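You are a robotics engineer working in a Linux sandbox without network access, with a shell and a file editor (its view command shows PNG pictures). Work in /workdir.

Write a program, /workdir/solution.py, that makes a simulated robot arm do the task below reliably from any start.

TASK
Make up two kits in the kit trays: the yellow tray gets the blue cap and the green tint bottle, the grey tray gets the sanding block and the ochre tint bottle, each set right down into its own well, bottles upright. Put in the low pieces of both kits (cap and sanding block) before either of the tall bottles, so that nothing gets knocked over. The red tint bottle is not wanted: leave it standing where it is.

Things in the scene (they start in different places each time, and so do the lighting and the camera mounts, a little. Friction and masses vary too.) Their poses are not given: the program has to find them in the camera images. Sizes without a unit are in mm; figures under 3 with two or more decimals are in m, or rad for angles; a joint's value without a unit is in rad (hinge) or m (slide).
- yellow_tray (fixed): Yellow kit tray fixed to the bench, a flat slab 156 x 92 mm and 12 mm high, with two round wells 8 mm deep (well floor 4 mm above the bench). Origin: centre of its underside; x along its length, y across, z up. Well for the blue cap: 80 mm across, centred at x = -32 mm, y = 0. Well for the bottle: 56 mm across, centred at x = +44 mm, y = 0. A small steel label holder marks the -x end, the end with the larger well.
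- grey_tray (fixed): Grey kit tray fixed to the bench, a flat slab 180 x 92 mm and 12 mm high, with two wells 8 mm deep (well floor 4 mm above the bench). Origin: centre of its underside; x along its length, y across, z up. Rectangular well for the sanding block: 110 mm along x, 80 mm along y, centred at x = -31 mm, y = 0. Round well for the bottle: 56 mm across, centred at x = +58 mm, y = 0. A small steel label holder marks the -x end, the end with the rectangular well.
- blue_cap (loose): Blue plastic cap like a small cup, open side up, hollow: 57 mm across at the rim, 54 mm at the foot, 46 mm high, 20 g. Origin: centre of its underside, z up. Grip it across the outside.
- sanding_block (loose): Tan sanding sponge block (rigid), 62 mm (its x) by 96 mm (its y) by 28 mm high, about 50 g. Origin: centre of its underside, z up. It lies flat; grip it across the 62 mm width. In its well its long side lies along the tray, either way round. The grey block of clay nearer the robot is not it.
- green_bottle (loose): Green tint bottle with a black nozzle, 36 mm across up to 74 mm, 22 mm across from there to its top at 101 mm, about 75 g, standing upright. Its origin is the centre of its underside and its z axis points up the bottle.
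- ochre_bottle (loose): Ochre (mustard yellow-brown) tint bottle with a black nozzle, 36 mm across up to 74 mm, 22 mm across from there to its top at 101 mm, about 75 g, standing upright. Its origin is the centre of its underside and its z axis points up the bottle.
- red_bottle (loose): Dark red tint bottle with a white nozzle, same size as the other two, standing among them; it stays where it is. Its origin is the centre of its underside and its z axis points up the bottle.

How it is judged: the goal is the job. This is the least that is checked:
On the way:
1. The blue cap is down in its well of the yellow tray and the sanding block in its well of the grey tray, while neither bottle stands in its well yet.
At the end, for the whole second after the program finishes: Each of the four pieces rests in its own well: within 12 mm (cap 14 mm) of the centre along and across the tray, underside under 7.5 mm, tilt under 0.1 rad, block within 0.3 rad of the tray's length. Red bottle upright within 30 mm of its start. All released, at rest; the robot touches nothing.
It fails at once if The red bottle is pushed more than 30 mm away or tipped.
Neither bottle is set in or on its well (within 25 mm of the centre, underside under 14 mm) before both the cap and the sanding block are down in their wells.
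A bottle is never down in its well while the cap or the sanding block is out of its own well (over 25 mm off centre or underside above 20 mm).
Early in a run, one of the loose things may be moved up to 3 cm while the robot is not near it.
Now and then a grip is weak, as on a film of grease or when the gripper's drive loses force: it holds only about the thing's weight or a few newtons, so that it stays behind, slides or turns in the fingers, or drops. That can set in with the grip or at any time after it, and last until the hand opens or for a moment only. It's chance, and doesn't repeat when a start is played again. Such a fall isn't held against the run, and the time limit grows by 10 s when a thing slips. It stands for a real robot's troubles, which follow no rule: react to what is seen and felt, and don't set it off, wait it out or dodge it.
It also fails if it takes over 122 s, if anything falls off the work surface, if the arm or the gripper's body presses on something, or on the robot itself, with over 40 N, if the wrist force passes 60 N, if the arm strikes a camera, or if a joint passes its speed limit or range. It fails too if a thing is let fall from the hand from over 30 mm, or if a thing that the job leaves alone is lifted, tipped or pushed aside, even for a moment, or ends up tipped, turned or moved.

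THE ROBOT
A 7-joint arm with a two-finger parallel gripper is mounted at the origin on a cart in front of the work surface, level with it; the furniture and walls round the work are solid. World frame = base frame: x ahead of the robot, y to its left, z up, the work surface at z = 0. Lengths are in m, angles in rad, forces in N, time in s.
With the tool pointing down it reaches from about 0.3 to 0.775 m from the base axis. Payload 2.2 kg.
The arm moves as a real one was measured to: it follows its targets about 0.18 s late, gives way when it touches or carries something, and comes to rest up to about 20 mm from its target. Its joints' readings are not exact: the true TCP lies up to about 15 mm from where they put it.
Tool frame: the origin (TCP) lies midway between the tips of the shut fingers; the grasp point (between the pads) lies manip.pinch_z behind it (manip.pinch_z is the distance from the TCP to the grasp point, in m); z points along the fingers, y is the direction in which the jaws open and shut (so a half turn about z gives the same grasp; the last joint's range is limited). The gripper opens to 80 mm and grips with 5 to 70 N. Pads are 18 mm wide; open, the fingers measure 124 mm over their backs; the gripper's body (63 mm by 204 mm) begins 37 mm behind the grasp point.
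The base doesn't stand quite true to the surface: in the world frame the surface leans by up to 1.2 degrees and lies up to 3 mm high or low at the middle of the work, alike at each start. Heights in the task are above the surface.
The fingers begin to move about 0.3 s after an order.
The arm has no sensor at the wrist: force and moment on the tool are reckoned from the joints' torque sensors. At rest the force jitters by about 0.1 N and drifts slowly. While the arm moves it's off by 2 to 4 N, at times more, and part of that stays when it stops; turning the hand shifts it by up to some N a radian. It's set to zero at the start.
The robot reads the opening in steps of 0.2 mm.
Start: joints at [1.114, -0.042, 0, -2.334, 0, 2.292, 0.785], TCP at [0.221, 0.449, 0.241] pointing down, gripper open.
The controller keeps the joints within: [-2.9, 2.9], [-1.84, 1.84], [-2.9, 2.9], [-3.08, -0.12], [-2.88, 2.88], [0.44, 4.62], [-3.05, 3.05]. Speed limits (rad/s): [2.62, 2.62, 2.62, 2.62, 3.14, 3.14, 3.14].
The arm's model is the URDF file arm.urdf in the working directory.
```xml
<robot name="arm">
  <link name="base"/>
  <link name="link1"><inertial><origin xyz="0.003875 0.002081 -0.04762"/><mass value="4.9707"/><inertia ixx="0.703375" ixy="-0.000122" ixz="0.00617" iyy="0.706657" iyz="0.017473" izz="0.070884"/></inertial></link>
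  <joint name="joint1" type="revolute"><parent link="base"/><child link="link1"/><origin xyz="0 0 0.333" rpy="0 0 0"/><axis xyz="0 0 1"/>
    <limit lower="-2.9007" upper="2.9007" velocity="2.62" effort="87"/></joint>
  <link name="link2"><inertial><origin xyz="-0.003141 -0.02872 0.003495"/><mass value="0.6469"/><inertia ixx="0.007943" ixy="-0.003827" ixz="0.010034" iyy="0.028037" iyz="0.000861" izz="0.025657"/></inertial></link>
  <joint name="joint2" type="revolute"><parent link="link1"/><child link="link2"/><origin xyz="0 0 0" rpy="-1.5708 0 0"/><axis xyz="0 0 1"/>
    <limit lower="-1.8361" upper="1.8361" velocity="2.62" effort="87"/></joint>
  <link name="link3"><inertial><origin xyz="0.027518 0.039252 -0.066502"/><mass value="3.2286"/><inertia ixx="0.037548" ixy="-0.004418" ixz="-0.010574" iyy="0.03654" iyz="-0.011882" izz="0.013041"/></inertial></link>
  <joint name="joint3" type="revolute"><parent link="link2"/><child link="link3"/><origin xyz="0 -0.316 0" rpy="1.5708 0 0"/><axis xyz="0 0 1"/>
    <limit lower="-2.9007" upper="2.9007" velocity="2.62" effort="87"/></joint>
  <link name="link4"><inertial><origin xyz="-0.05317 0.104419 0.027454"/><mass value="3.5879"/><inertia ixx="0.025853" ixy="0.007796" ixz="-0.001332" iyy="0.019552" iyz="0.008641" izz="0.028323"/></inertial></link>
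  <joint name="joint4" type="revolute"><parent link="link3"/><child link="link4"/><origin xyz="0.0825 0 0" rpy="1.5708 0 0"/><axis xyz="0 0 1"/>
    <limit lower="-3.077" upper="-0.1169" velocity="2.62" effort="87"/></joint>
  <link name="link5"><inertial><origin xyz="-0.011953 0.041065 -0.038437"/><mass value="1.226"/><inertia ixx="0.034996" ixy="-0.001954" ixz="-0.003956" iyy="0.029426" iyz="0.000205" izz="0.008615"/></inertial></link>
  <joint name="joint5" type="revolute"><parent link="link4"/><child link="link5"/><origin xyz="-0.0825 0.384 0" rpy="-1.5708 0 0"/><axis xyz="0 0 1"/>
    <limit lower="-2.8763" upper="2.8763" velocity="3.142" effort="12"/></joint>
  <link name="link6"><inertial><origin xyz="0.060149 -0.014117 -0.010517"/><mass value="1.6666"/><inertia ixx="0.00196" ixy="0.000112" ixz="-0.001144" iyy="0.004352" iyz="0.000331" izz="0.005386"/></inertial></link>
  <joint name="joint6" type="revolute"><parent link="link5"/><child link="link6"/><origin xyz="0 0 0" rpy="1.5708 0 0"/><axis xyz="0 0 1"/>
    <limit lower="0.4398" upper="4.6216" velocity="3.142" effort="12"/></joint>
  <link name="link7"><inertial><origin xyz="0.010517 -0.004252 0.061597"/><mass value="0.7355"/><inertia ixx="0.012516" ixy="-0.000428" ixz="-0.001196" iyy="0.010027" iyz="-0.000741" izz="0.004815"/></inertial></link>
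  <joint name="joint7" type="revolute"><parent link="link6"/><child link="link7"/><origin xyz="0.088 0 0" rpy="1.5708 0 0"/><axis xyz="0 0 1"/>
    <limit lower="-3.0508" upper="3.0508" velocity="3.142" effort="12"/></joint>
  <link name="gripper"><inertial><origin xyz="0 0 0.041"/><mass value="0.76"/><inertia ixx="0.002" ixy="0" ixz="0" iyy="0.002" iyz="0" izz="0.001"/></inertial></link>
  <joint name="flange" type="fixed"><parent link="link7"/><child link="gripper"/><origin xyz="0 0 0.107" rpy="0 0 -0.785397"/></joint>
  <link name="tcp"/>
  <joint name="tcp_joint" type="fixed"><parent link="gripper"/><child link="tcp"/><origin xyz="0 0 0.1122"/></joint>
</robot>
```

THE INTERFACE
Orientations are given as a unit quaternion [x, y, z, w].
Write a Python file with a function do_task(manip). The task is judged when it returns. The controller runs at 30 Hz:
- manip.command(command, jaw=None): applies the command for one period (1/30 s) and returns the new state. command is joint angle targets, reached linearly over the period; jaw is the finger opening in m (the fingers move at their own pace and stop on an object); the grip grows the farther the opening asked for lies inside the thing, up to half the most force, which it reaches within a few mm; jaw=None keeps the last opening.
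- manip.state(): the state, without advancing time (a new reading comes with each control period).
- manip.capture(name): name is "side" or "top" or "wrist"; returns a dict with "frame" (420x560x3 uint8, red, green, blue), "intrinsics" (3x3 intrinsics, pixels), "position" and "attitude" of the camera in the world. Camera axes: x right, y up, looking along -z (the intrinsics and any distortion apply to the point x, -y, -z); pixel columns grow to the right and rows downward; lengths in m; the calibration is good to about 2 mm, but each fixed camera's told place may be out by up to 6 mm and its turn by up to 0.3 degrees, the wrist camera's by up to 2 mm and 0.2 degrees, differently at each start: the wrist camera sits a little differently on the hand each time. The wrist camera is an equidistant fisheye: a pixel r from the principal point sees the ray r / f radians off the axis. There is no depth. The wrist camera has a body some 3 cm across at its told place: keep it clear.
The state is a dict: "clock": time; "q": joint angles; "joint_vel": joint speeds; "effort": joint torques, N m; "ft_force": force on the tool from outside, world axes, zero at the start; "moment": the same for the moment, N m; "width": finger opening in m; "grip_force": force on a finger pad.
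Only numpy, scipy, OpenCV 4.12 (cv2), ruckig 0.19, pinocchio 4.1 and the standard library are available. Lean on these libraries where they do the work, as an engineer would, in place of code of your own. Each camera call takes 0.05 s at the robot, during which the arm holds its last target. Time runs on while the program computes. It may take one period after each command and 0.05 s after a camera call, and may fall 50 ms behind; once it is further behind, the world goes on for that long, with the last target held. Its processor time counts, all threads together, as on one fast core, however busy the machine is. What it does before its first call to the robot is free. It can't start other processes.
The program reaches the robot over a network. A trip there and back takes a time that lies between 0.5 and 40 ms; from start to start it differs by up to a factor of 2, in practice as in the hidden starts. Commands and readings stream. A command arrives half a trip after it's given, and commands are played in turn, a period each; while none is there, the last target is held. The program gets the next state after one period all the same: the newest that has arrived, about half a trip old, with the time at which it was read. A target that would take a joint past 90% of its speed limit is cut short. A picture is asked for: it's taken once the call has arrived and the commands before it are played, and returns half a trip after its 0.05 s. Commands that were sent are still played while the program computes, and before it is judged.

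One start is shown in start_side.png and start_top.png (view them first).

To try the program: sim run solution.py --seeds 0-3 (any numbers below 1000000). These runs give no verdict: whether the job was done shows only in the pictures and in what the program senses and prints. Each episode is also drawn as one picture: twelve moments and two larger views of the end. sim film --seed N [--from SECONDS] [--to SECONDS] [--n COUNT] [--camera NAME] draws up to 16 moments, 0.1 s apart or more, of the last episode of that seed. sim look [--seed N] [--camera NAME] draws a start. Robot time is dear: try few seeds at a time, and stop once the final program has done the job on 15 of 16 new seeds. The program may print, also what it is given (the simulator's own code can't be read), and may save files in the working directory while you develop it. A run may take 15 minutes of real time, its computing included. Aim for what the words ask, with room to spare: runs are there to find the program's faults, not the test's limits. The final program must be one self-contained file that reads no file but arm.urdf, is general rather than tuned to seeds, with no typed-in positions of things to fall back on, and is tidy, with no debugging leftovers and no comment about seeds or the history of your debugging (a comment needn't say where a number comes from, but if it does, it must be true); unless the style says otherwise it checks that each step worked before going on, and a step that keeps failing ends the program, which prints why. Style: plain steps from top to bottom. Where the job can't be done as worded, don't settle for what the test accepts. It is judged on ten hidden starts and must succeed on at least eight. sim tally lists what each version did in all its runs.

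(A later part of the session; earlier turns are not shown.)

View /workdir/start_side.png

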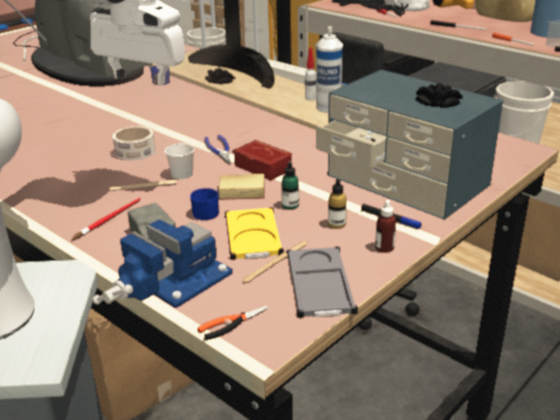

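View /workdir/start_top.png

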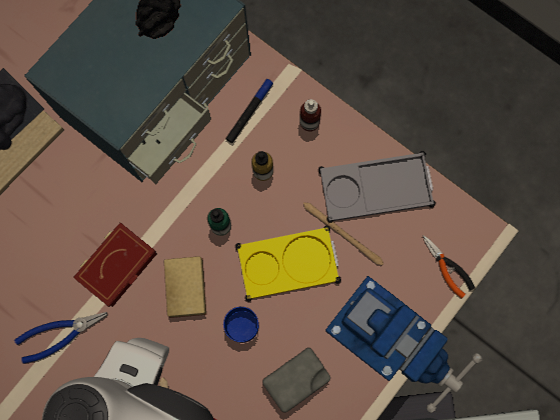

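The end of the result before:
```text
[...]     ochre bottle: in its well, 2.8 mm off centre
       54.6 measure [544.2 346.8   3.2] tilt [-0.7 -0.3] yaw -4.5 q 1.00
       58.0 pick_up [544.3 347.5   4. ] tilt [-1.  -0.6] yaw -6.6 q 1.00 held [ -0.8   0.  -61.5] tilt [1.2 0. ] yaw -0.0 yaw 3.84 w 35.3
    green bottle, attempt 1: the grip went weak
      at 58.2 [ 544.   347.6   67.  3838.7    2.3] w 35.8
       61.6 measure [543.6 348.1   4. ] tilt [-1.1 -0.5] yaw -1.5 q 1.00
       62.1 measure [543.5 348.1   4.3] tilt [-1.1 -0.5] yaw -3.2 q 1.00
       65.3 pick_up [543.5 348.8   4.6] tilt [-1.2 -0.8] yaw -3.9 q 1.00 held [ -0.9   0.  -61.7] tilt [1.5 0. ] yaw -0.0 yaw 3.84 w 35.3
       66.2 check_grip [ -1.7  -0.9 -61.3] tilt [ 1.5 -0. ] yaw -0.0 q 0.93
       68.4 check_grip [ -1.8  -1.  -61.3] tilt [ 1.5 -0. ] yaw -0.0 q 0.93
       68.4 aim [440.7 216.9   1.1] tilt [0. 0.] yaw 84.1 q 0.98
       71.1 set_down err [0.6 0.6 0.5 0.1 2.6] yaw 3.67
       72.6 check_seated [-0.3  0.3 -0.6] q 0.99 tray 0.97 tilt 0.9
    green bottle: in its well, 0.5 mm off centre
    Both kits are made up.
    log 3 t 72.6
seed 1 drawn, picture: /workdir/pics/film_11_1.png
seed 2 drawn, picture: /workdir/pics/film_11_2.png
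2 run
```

```bash
cd /workdir; python3 show.py 2 0 55
```

View /workdir/m.png

View /workdir/m2.png

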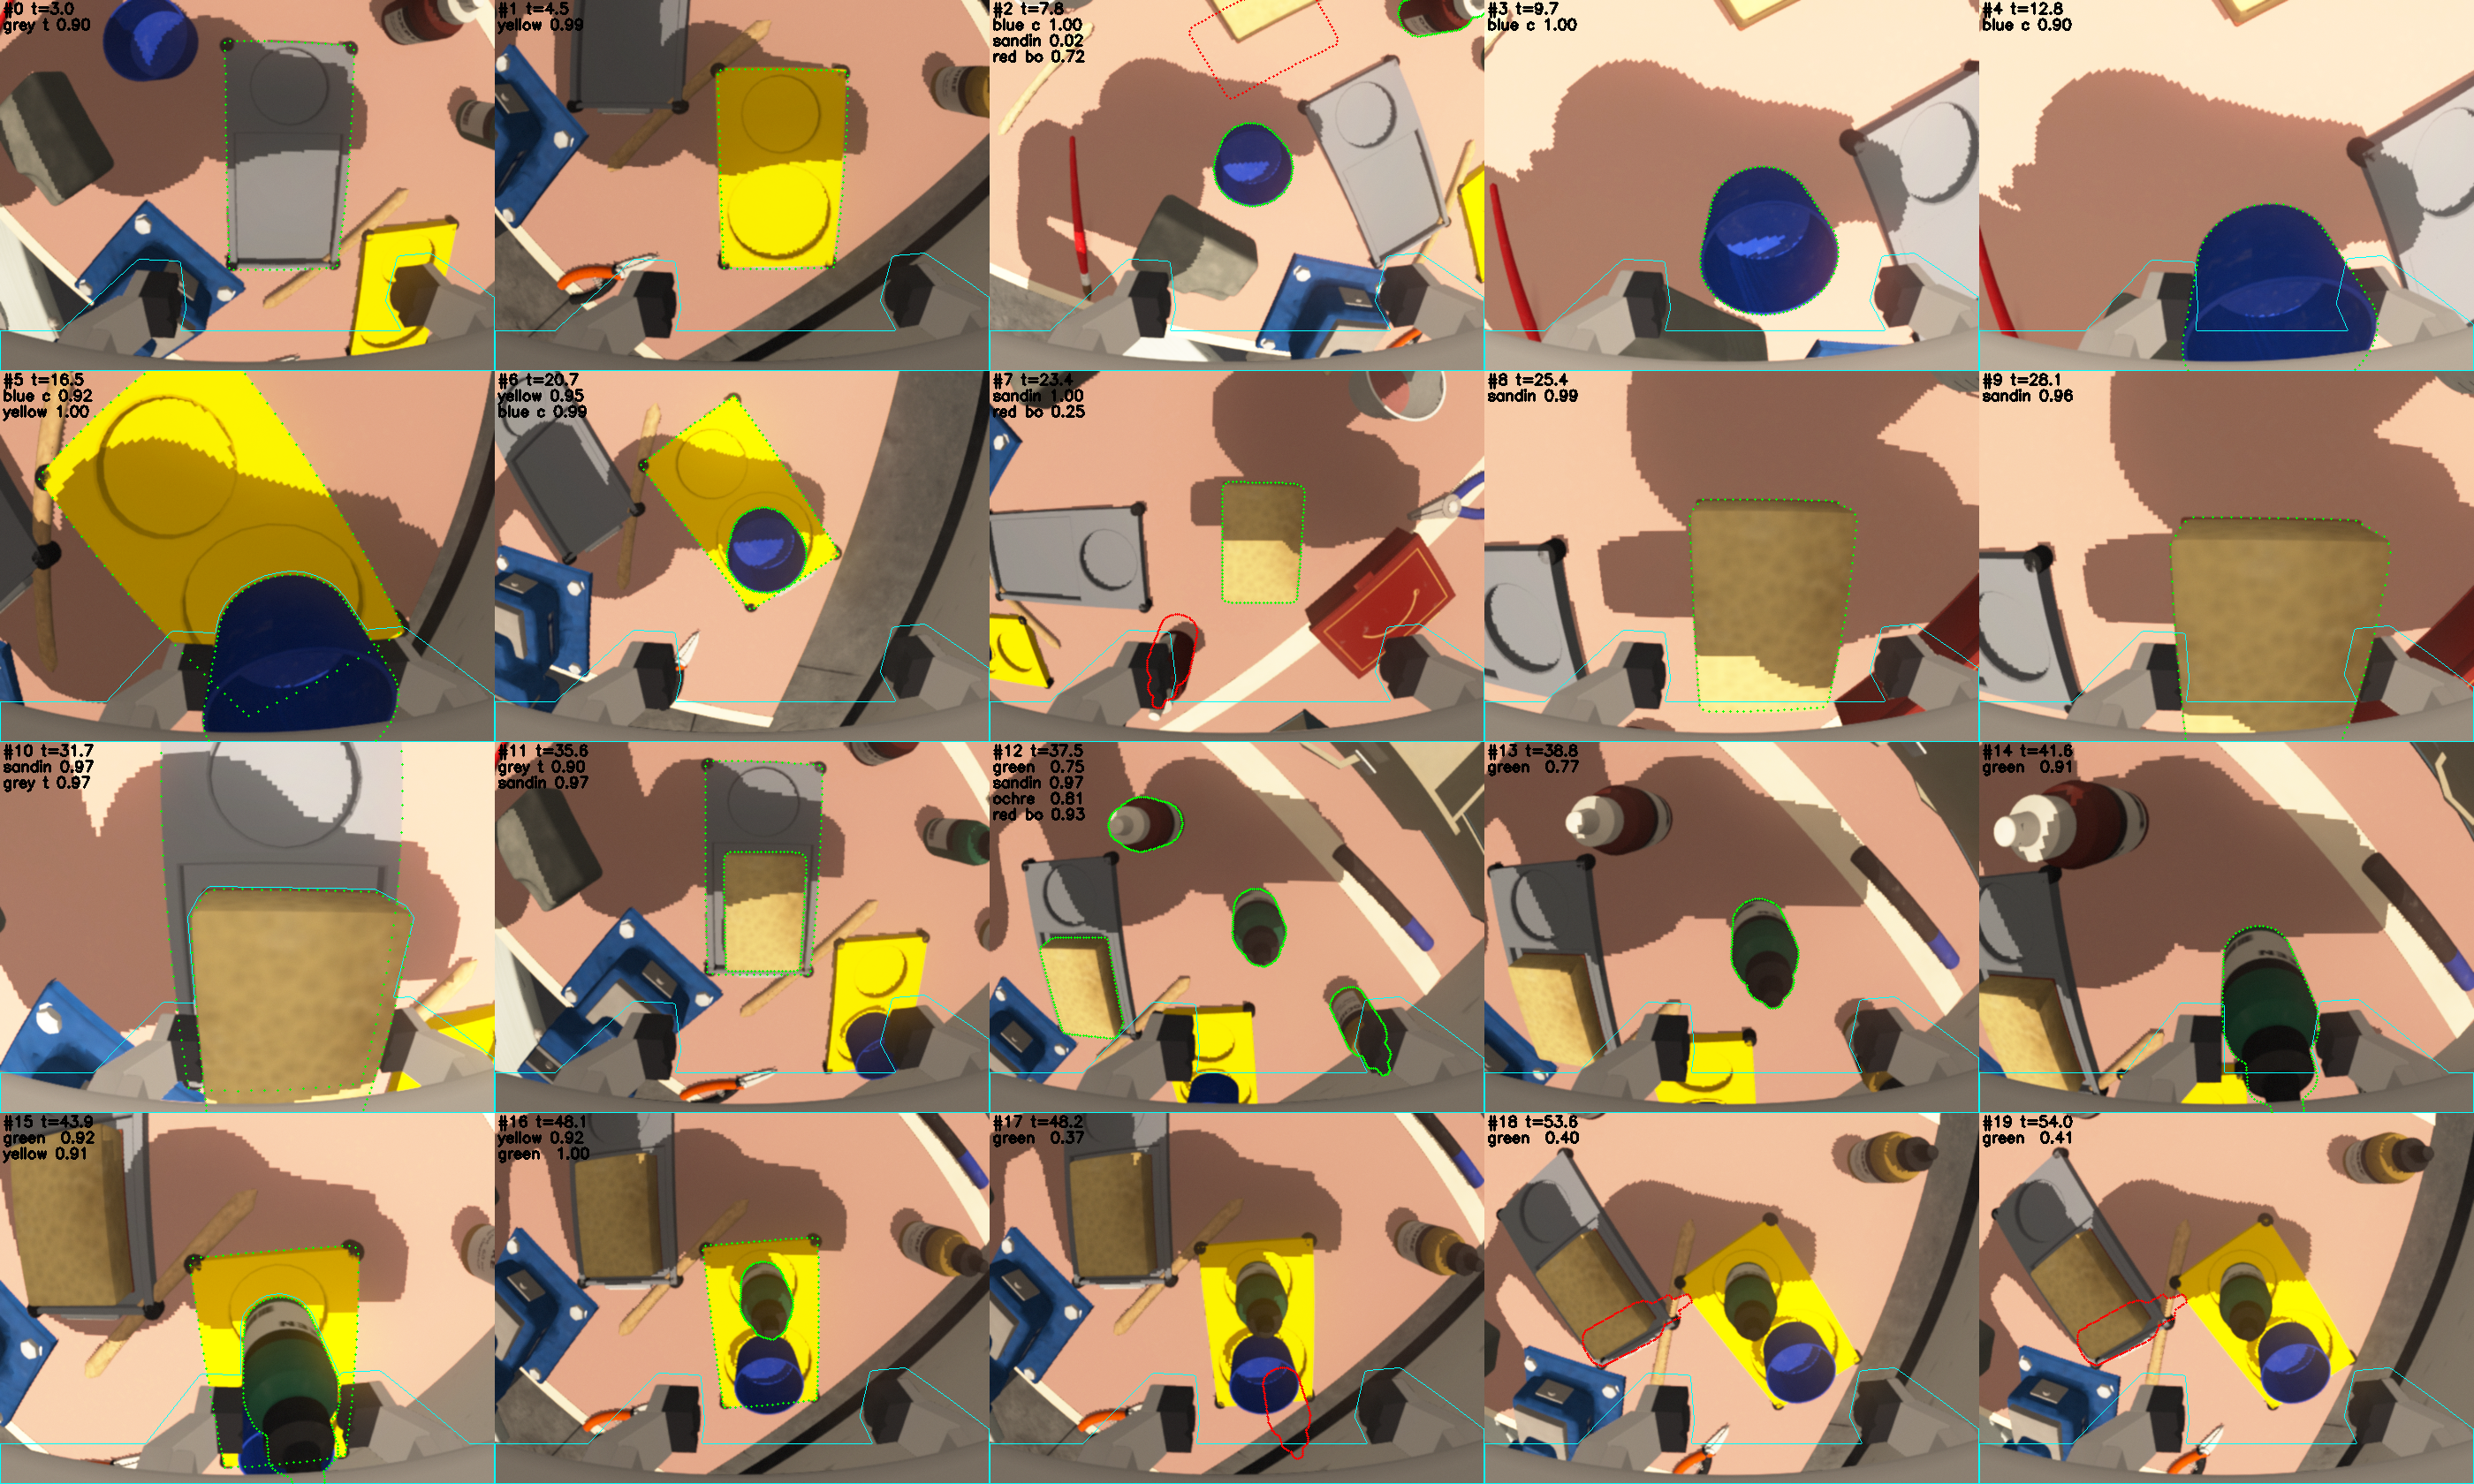

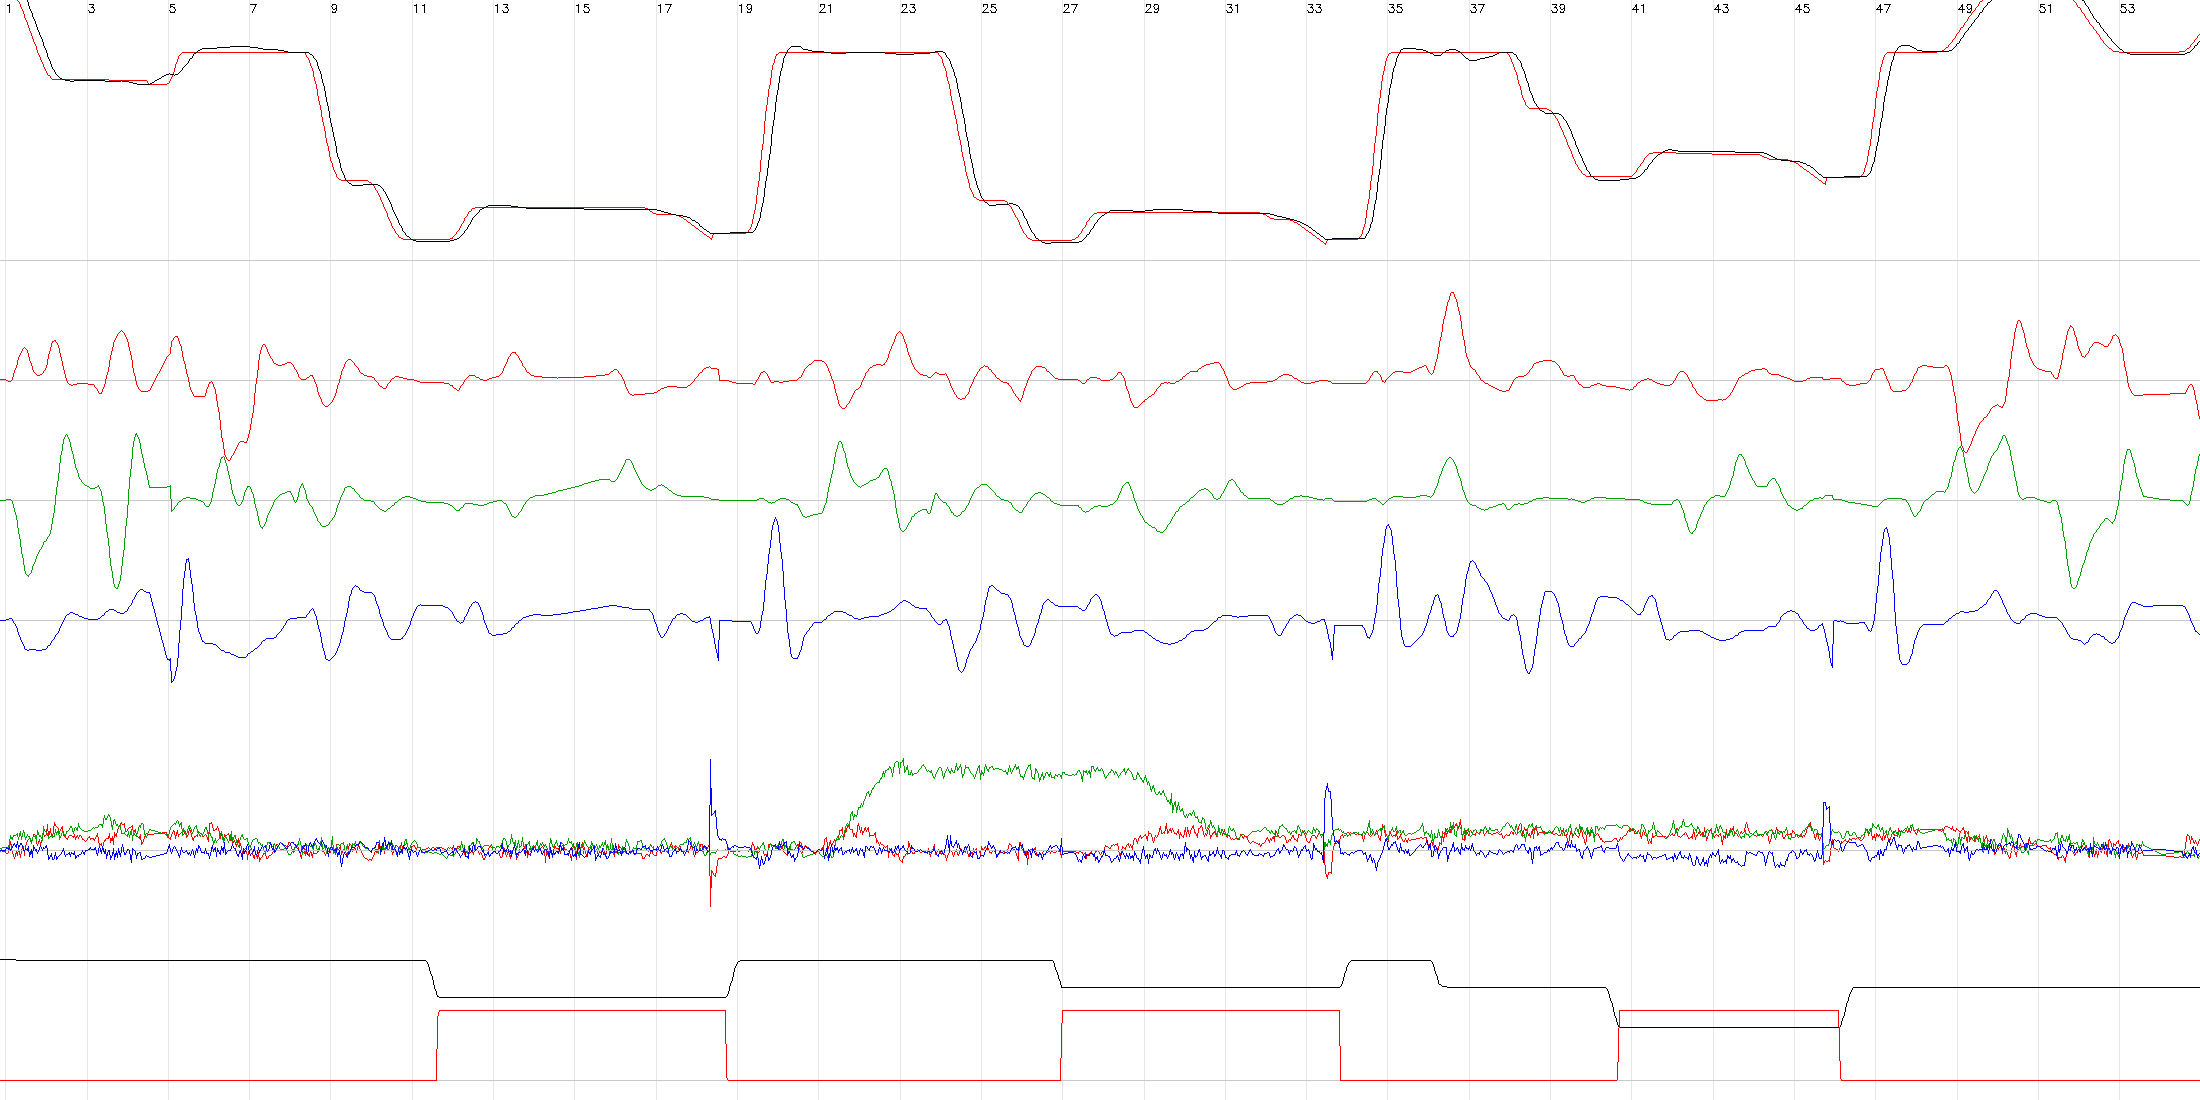

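```bash
cd /workdir; cat > t13.py <<'E'
import pickle,cv2,numpy as np
np.set_printoptions(precision=2,suppress=True,linewidth=200)
sh=pickle.load(open('r/2.pkl','rb'))['shots']
for i,pts in ((16,[(308,217),(308,243),(180,345)]),(12,[(305,215),(308,240),(180,345)]),(14,[(330,300),(335,380)])):
    f=cv2.GaussianBlur(sh[i]['rgb'].astype(np.float32),(0,0),1.5)
    for x,y in pts: print(i,f[y,x],*[cv2.GaussianBlur(f,(0,0),s)[y,x] for s in (10,30,80)],f.mean((0,1)))
F=[sh[16]['rgb'],sh[12]['rgb'],pickle.load(open('d/p_4.pkl','rb'))['top']['frame'],pickle.load(open('r/1.pkl','rb'))['shots'][21]['rgb']]
out=[]
for f in F:
    f=f.astype(np.float32);col=[np.clip(f*2.5,0,255)]
    for s in (15,40):
        b=cv2.GaussianBlur(f,(0,0),s);k=np.percentile((cv2.GaussianBlur(f,(0,0),1)/b).min(2),.2);print(s,k);col.append(np.clip((f-.8*k*b)*2.5,0,255))
    out.append(np.vstack(col))
cv2.imwrite('m.png',np.hstack(out)[...,::-1].astype(np.uint8))
E
python3 t13.py
```

View /workdir/m.png

```text
16 [65.71 48.45 15.17] [69.05 58.83 23.3 ] [141.95 128.49  26.42] [164.58 134.56  70.65] [148.03 119.62  91.41]
16 [59.96 45.12 21.34] [74.64 59.85 28.9 ] [131.78 119.96  36.41] [161.62 133.27  72.7 ] [148.03 119.62  91.41]
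16 [119.18 108.86  97.38] [117.29 106.03  94.36] [135.95 109.66  92.86] [154.92 125.3  100.01] [148.03 119.62  91.41]
12 [49.82 36.5  30.56] [51.81 45.5  35.25] [136.53 106.67  85.25] [174.45 134.17 102.27] [157.72 126.27  99.49]
12 [54.31 40.14 32.93] [86.94 64.95 53.08] [163.91 125.51  99.98] [179.31 138.94 102.83] [157.72 126.27  99.49]
12 [120.69 110.03  98.14] [114.03 103.2   91.69] [123.9  106.75  80.06] [154.3  130.08  88.84] [157.72 126.27  99.49]
14 [24.99 50.09 33.6 ] [24.46 47.84 32.56] [42.9  50.47 37.54] [114.61  93.77  72.28] [144.72 114.86  92.83]
14 [15.11 13.57 13.06] [19.56 17.51 16.28] [65.51 57.04 38.08] [106.06  90.77  64.95] [144.72 114.86  92.83]
15 0.0
40 0.0
15 0.0
40 0.0
15 0.20093375
40 0.14817403
15 0.0
40 0.0
```

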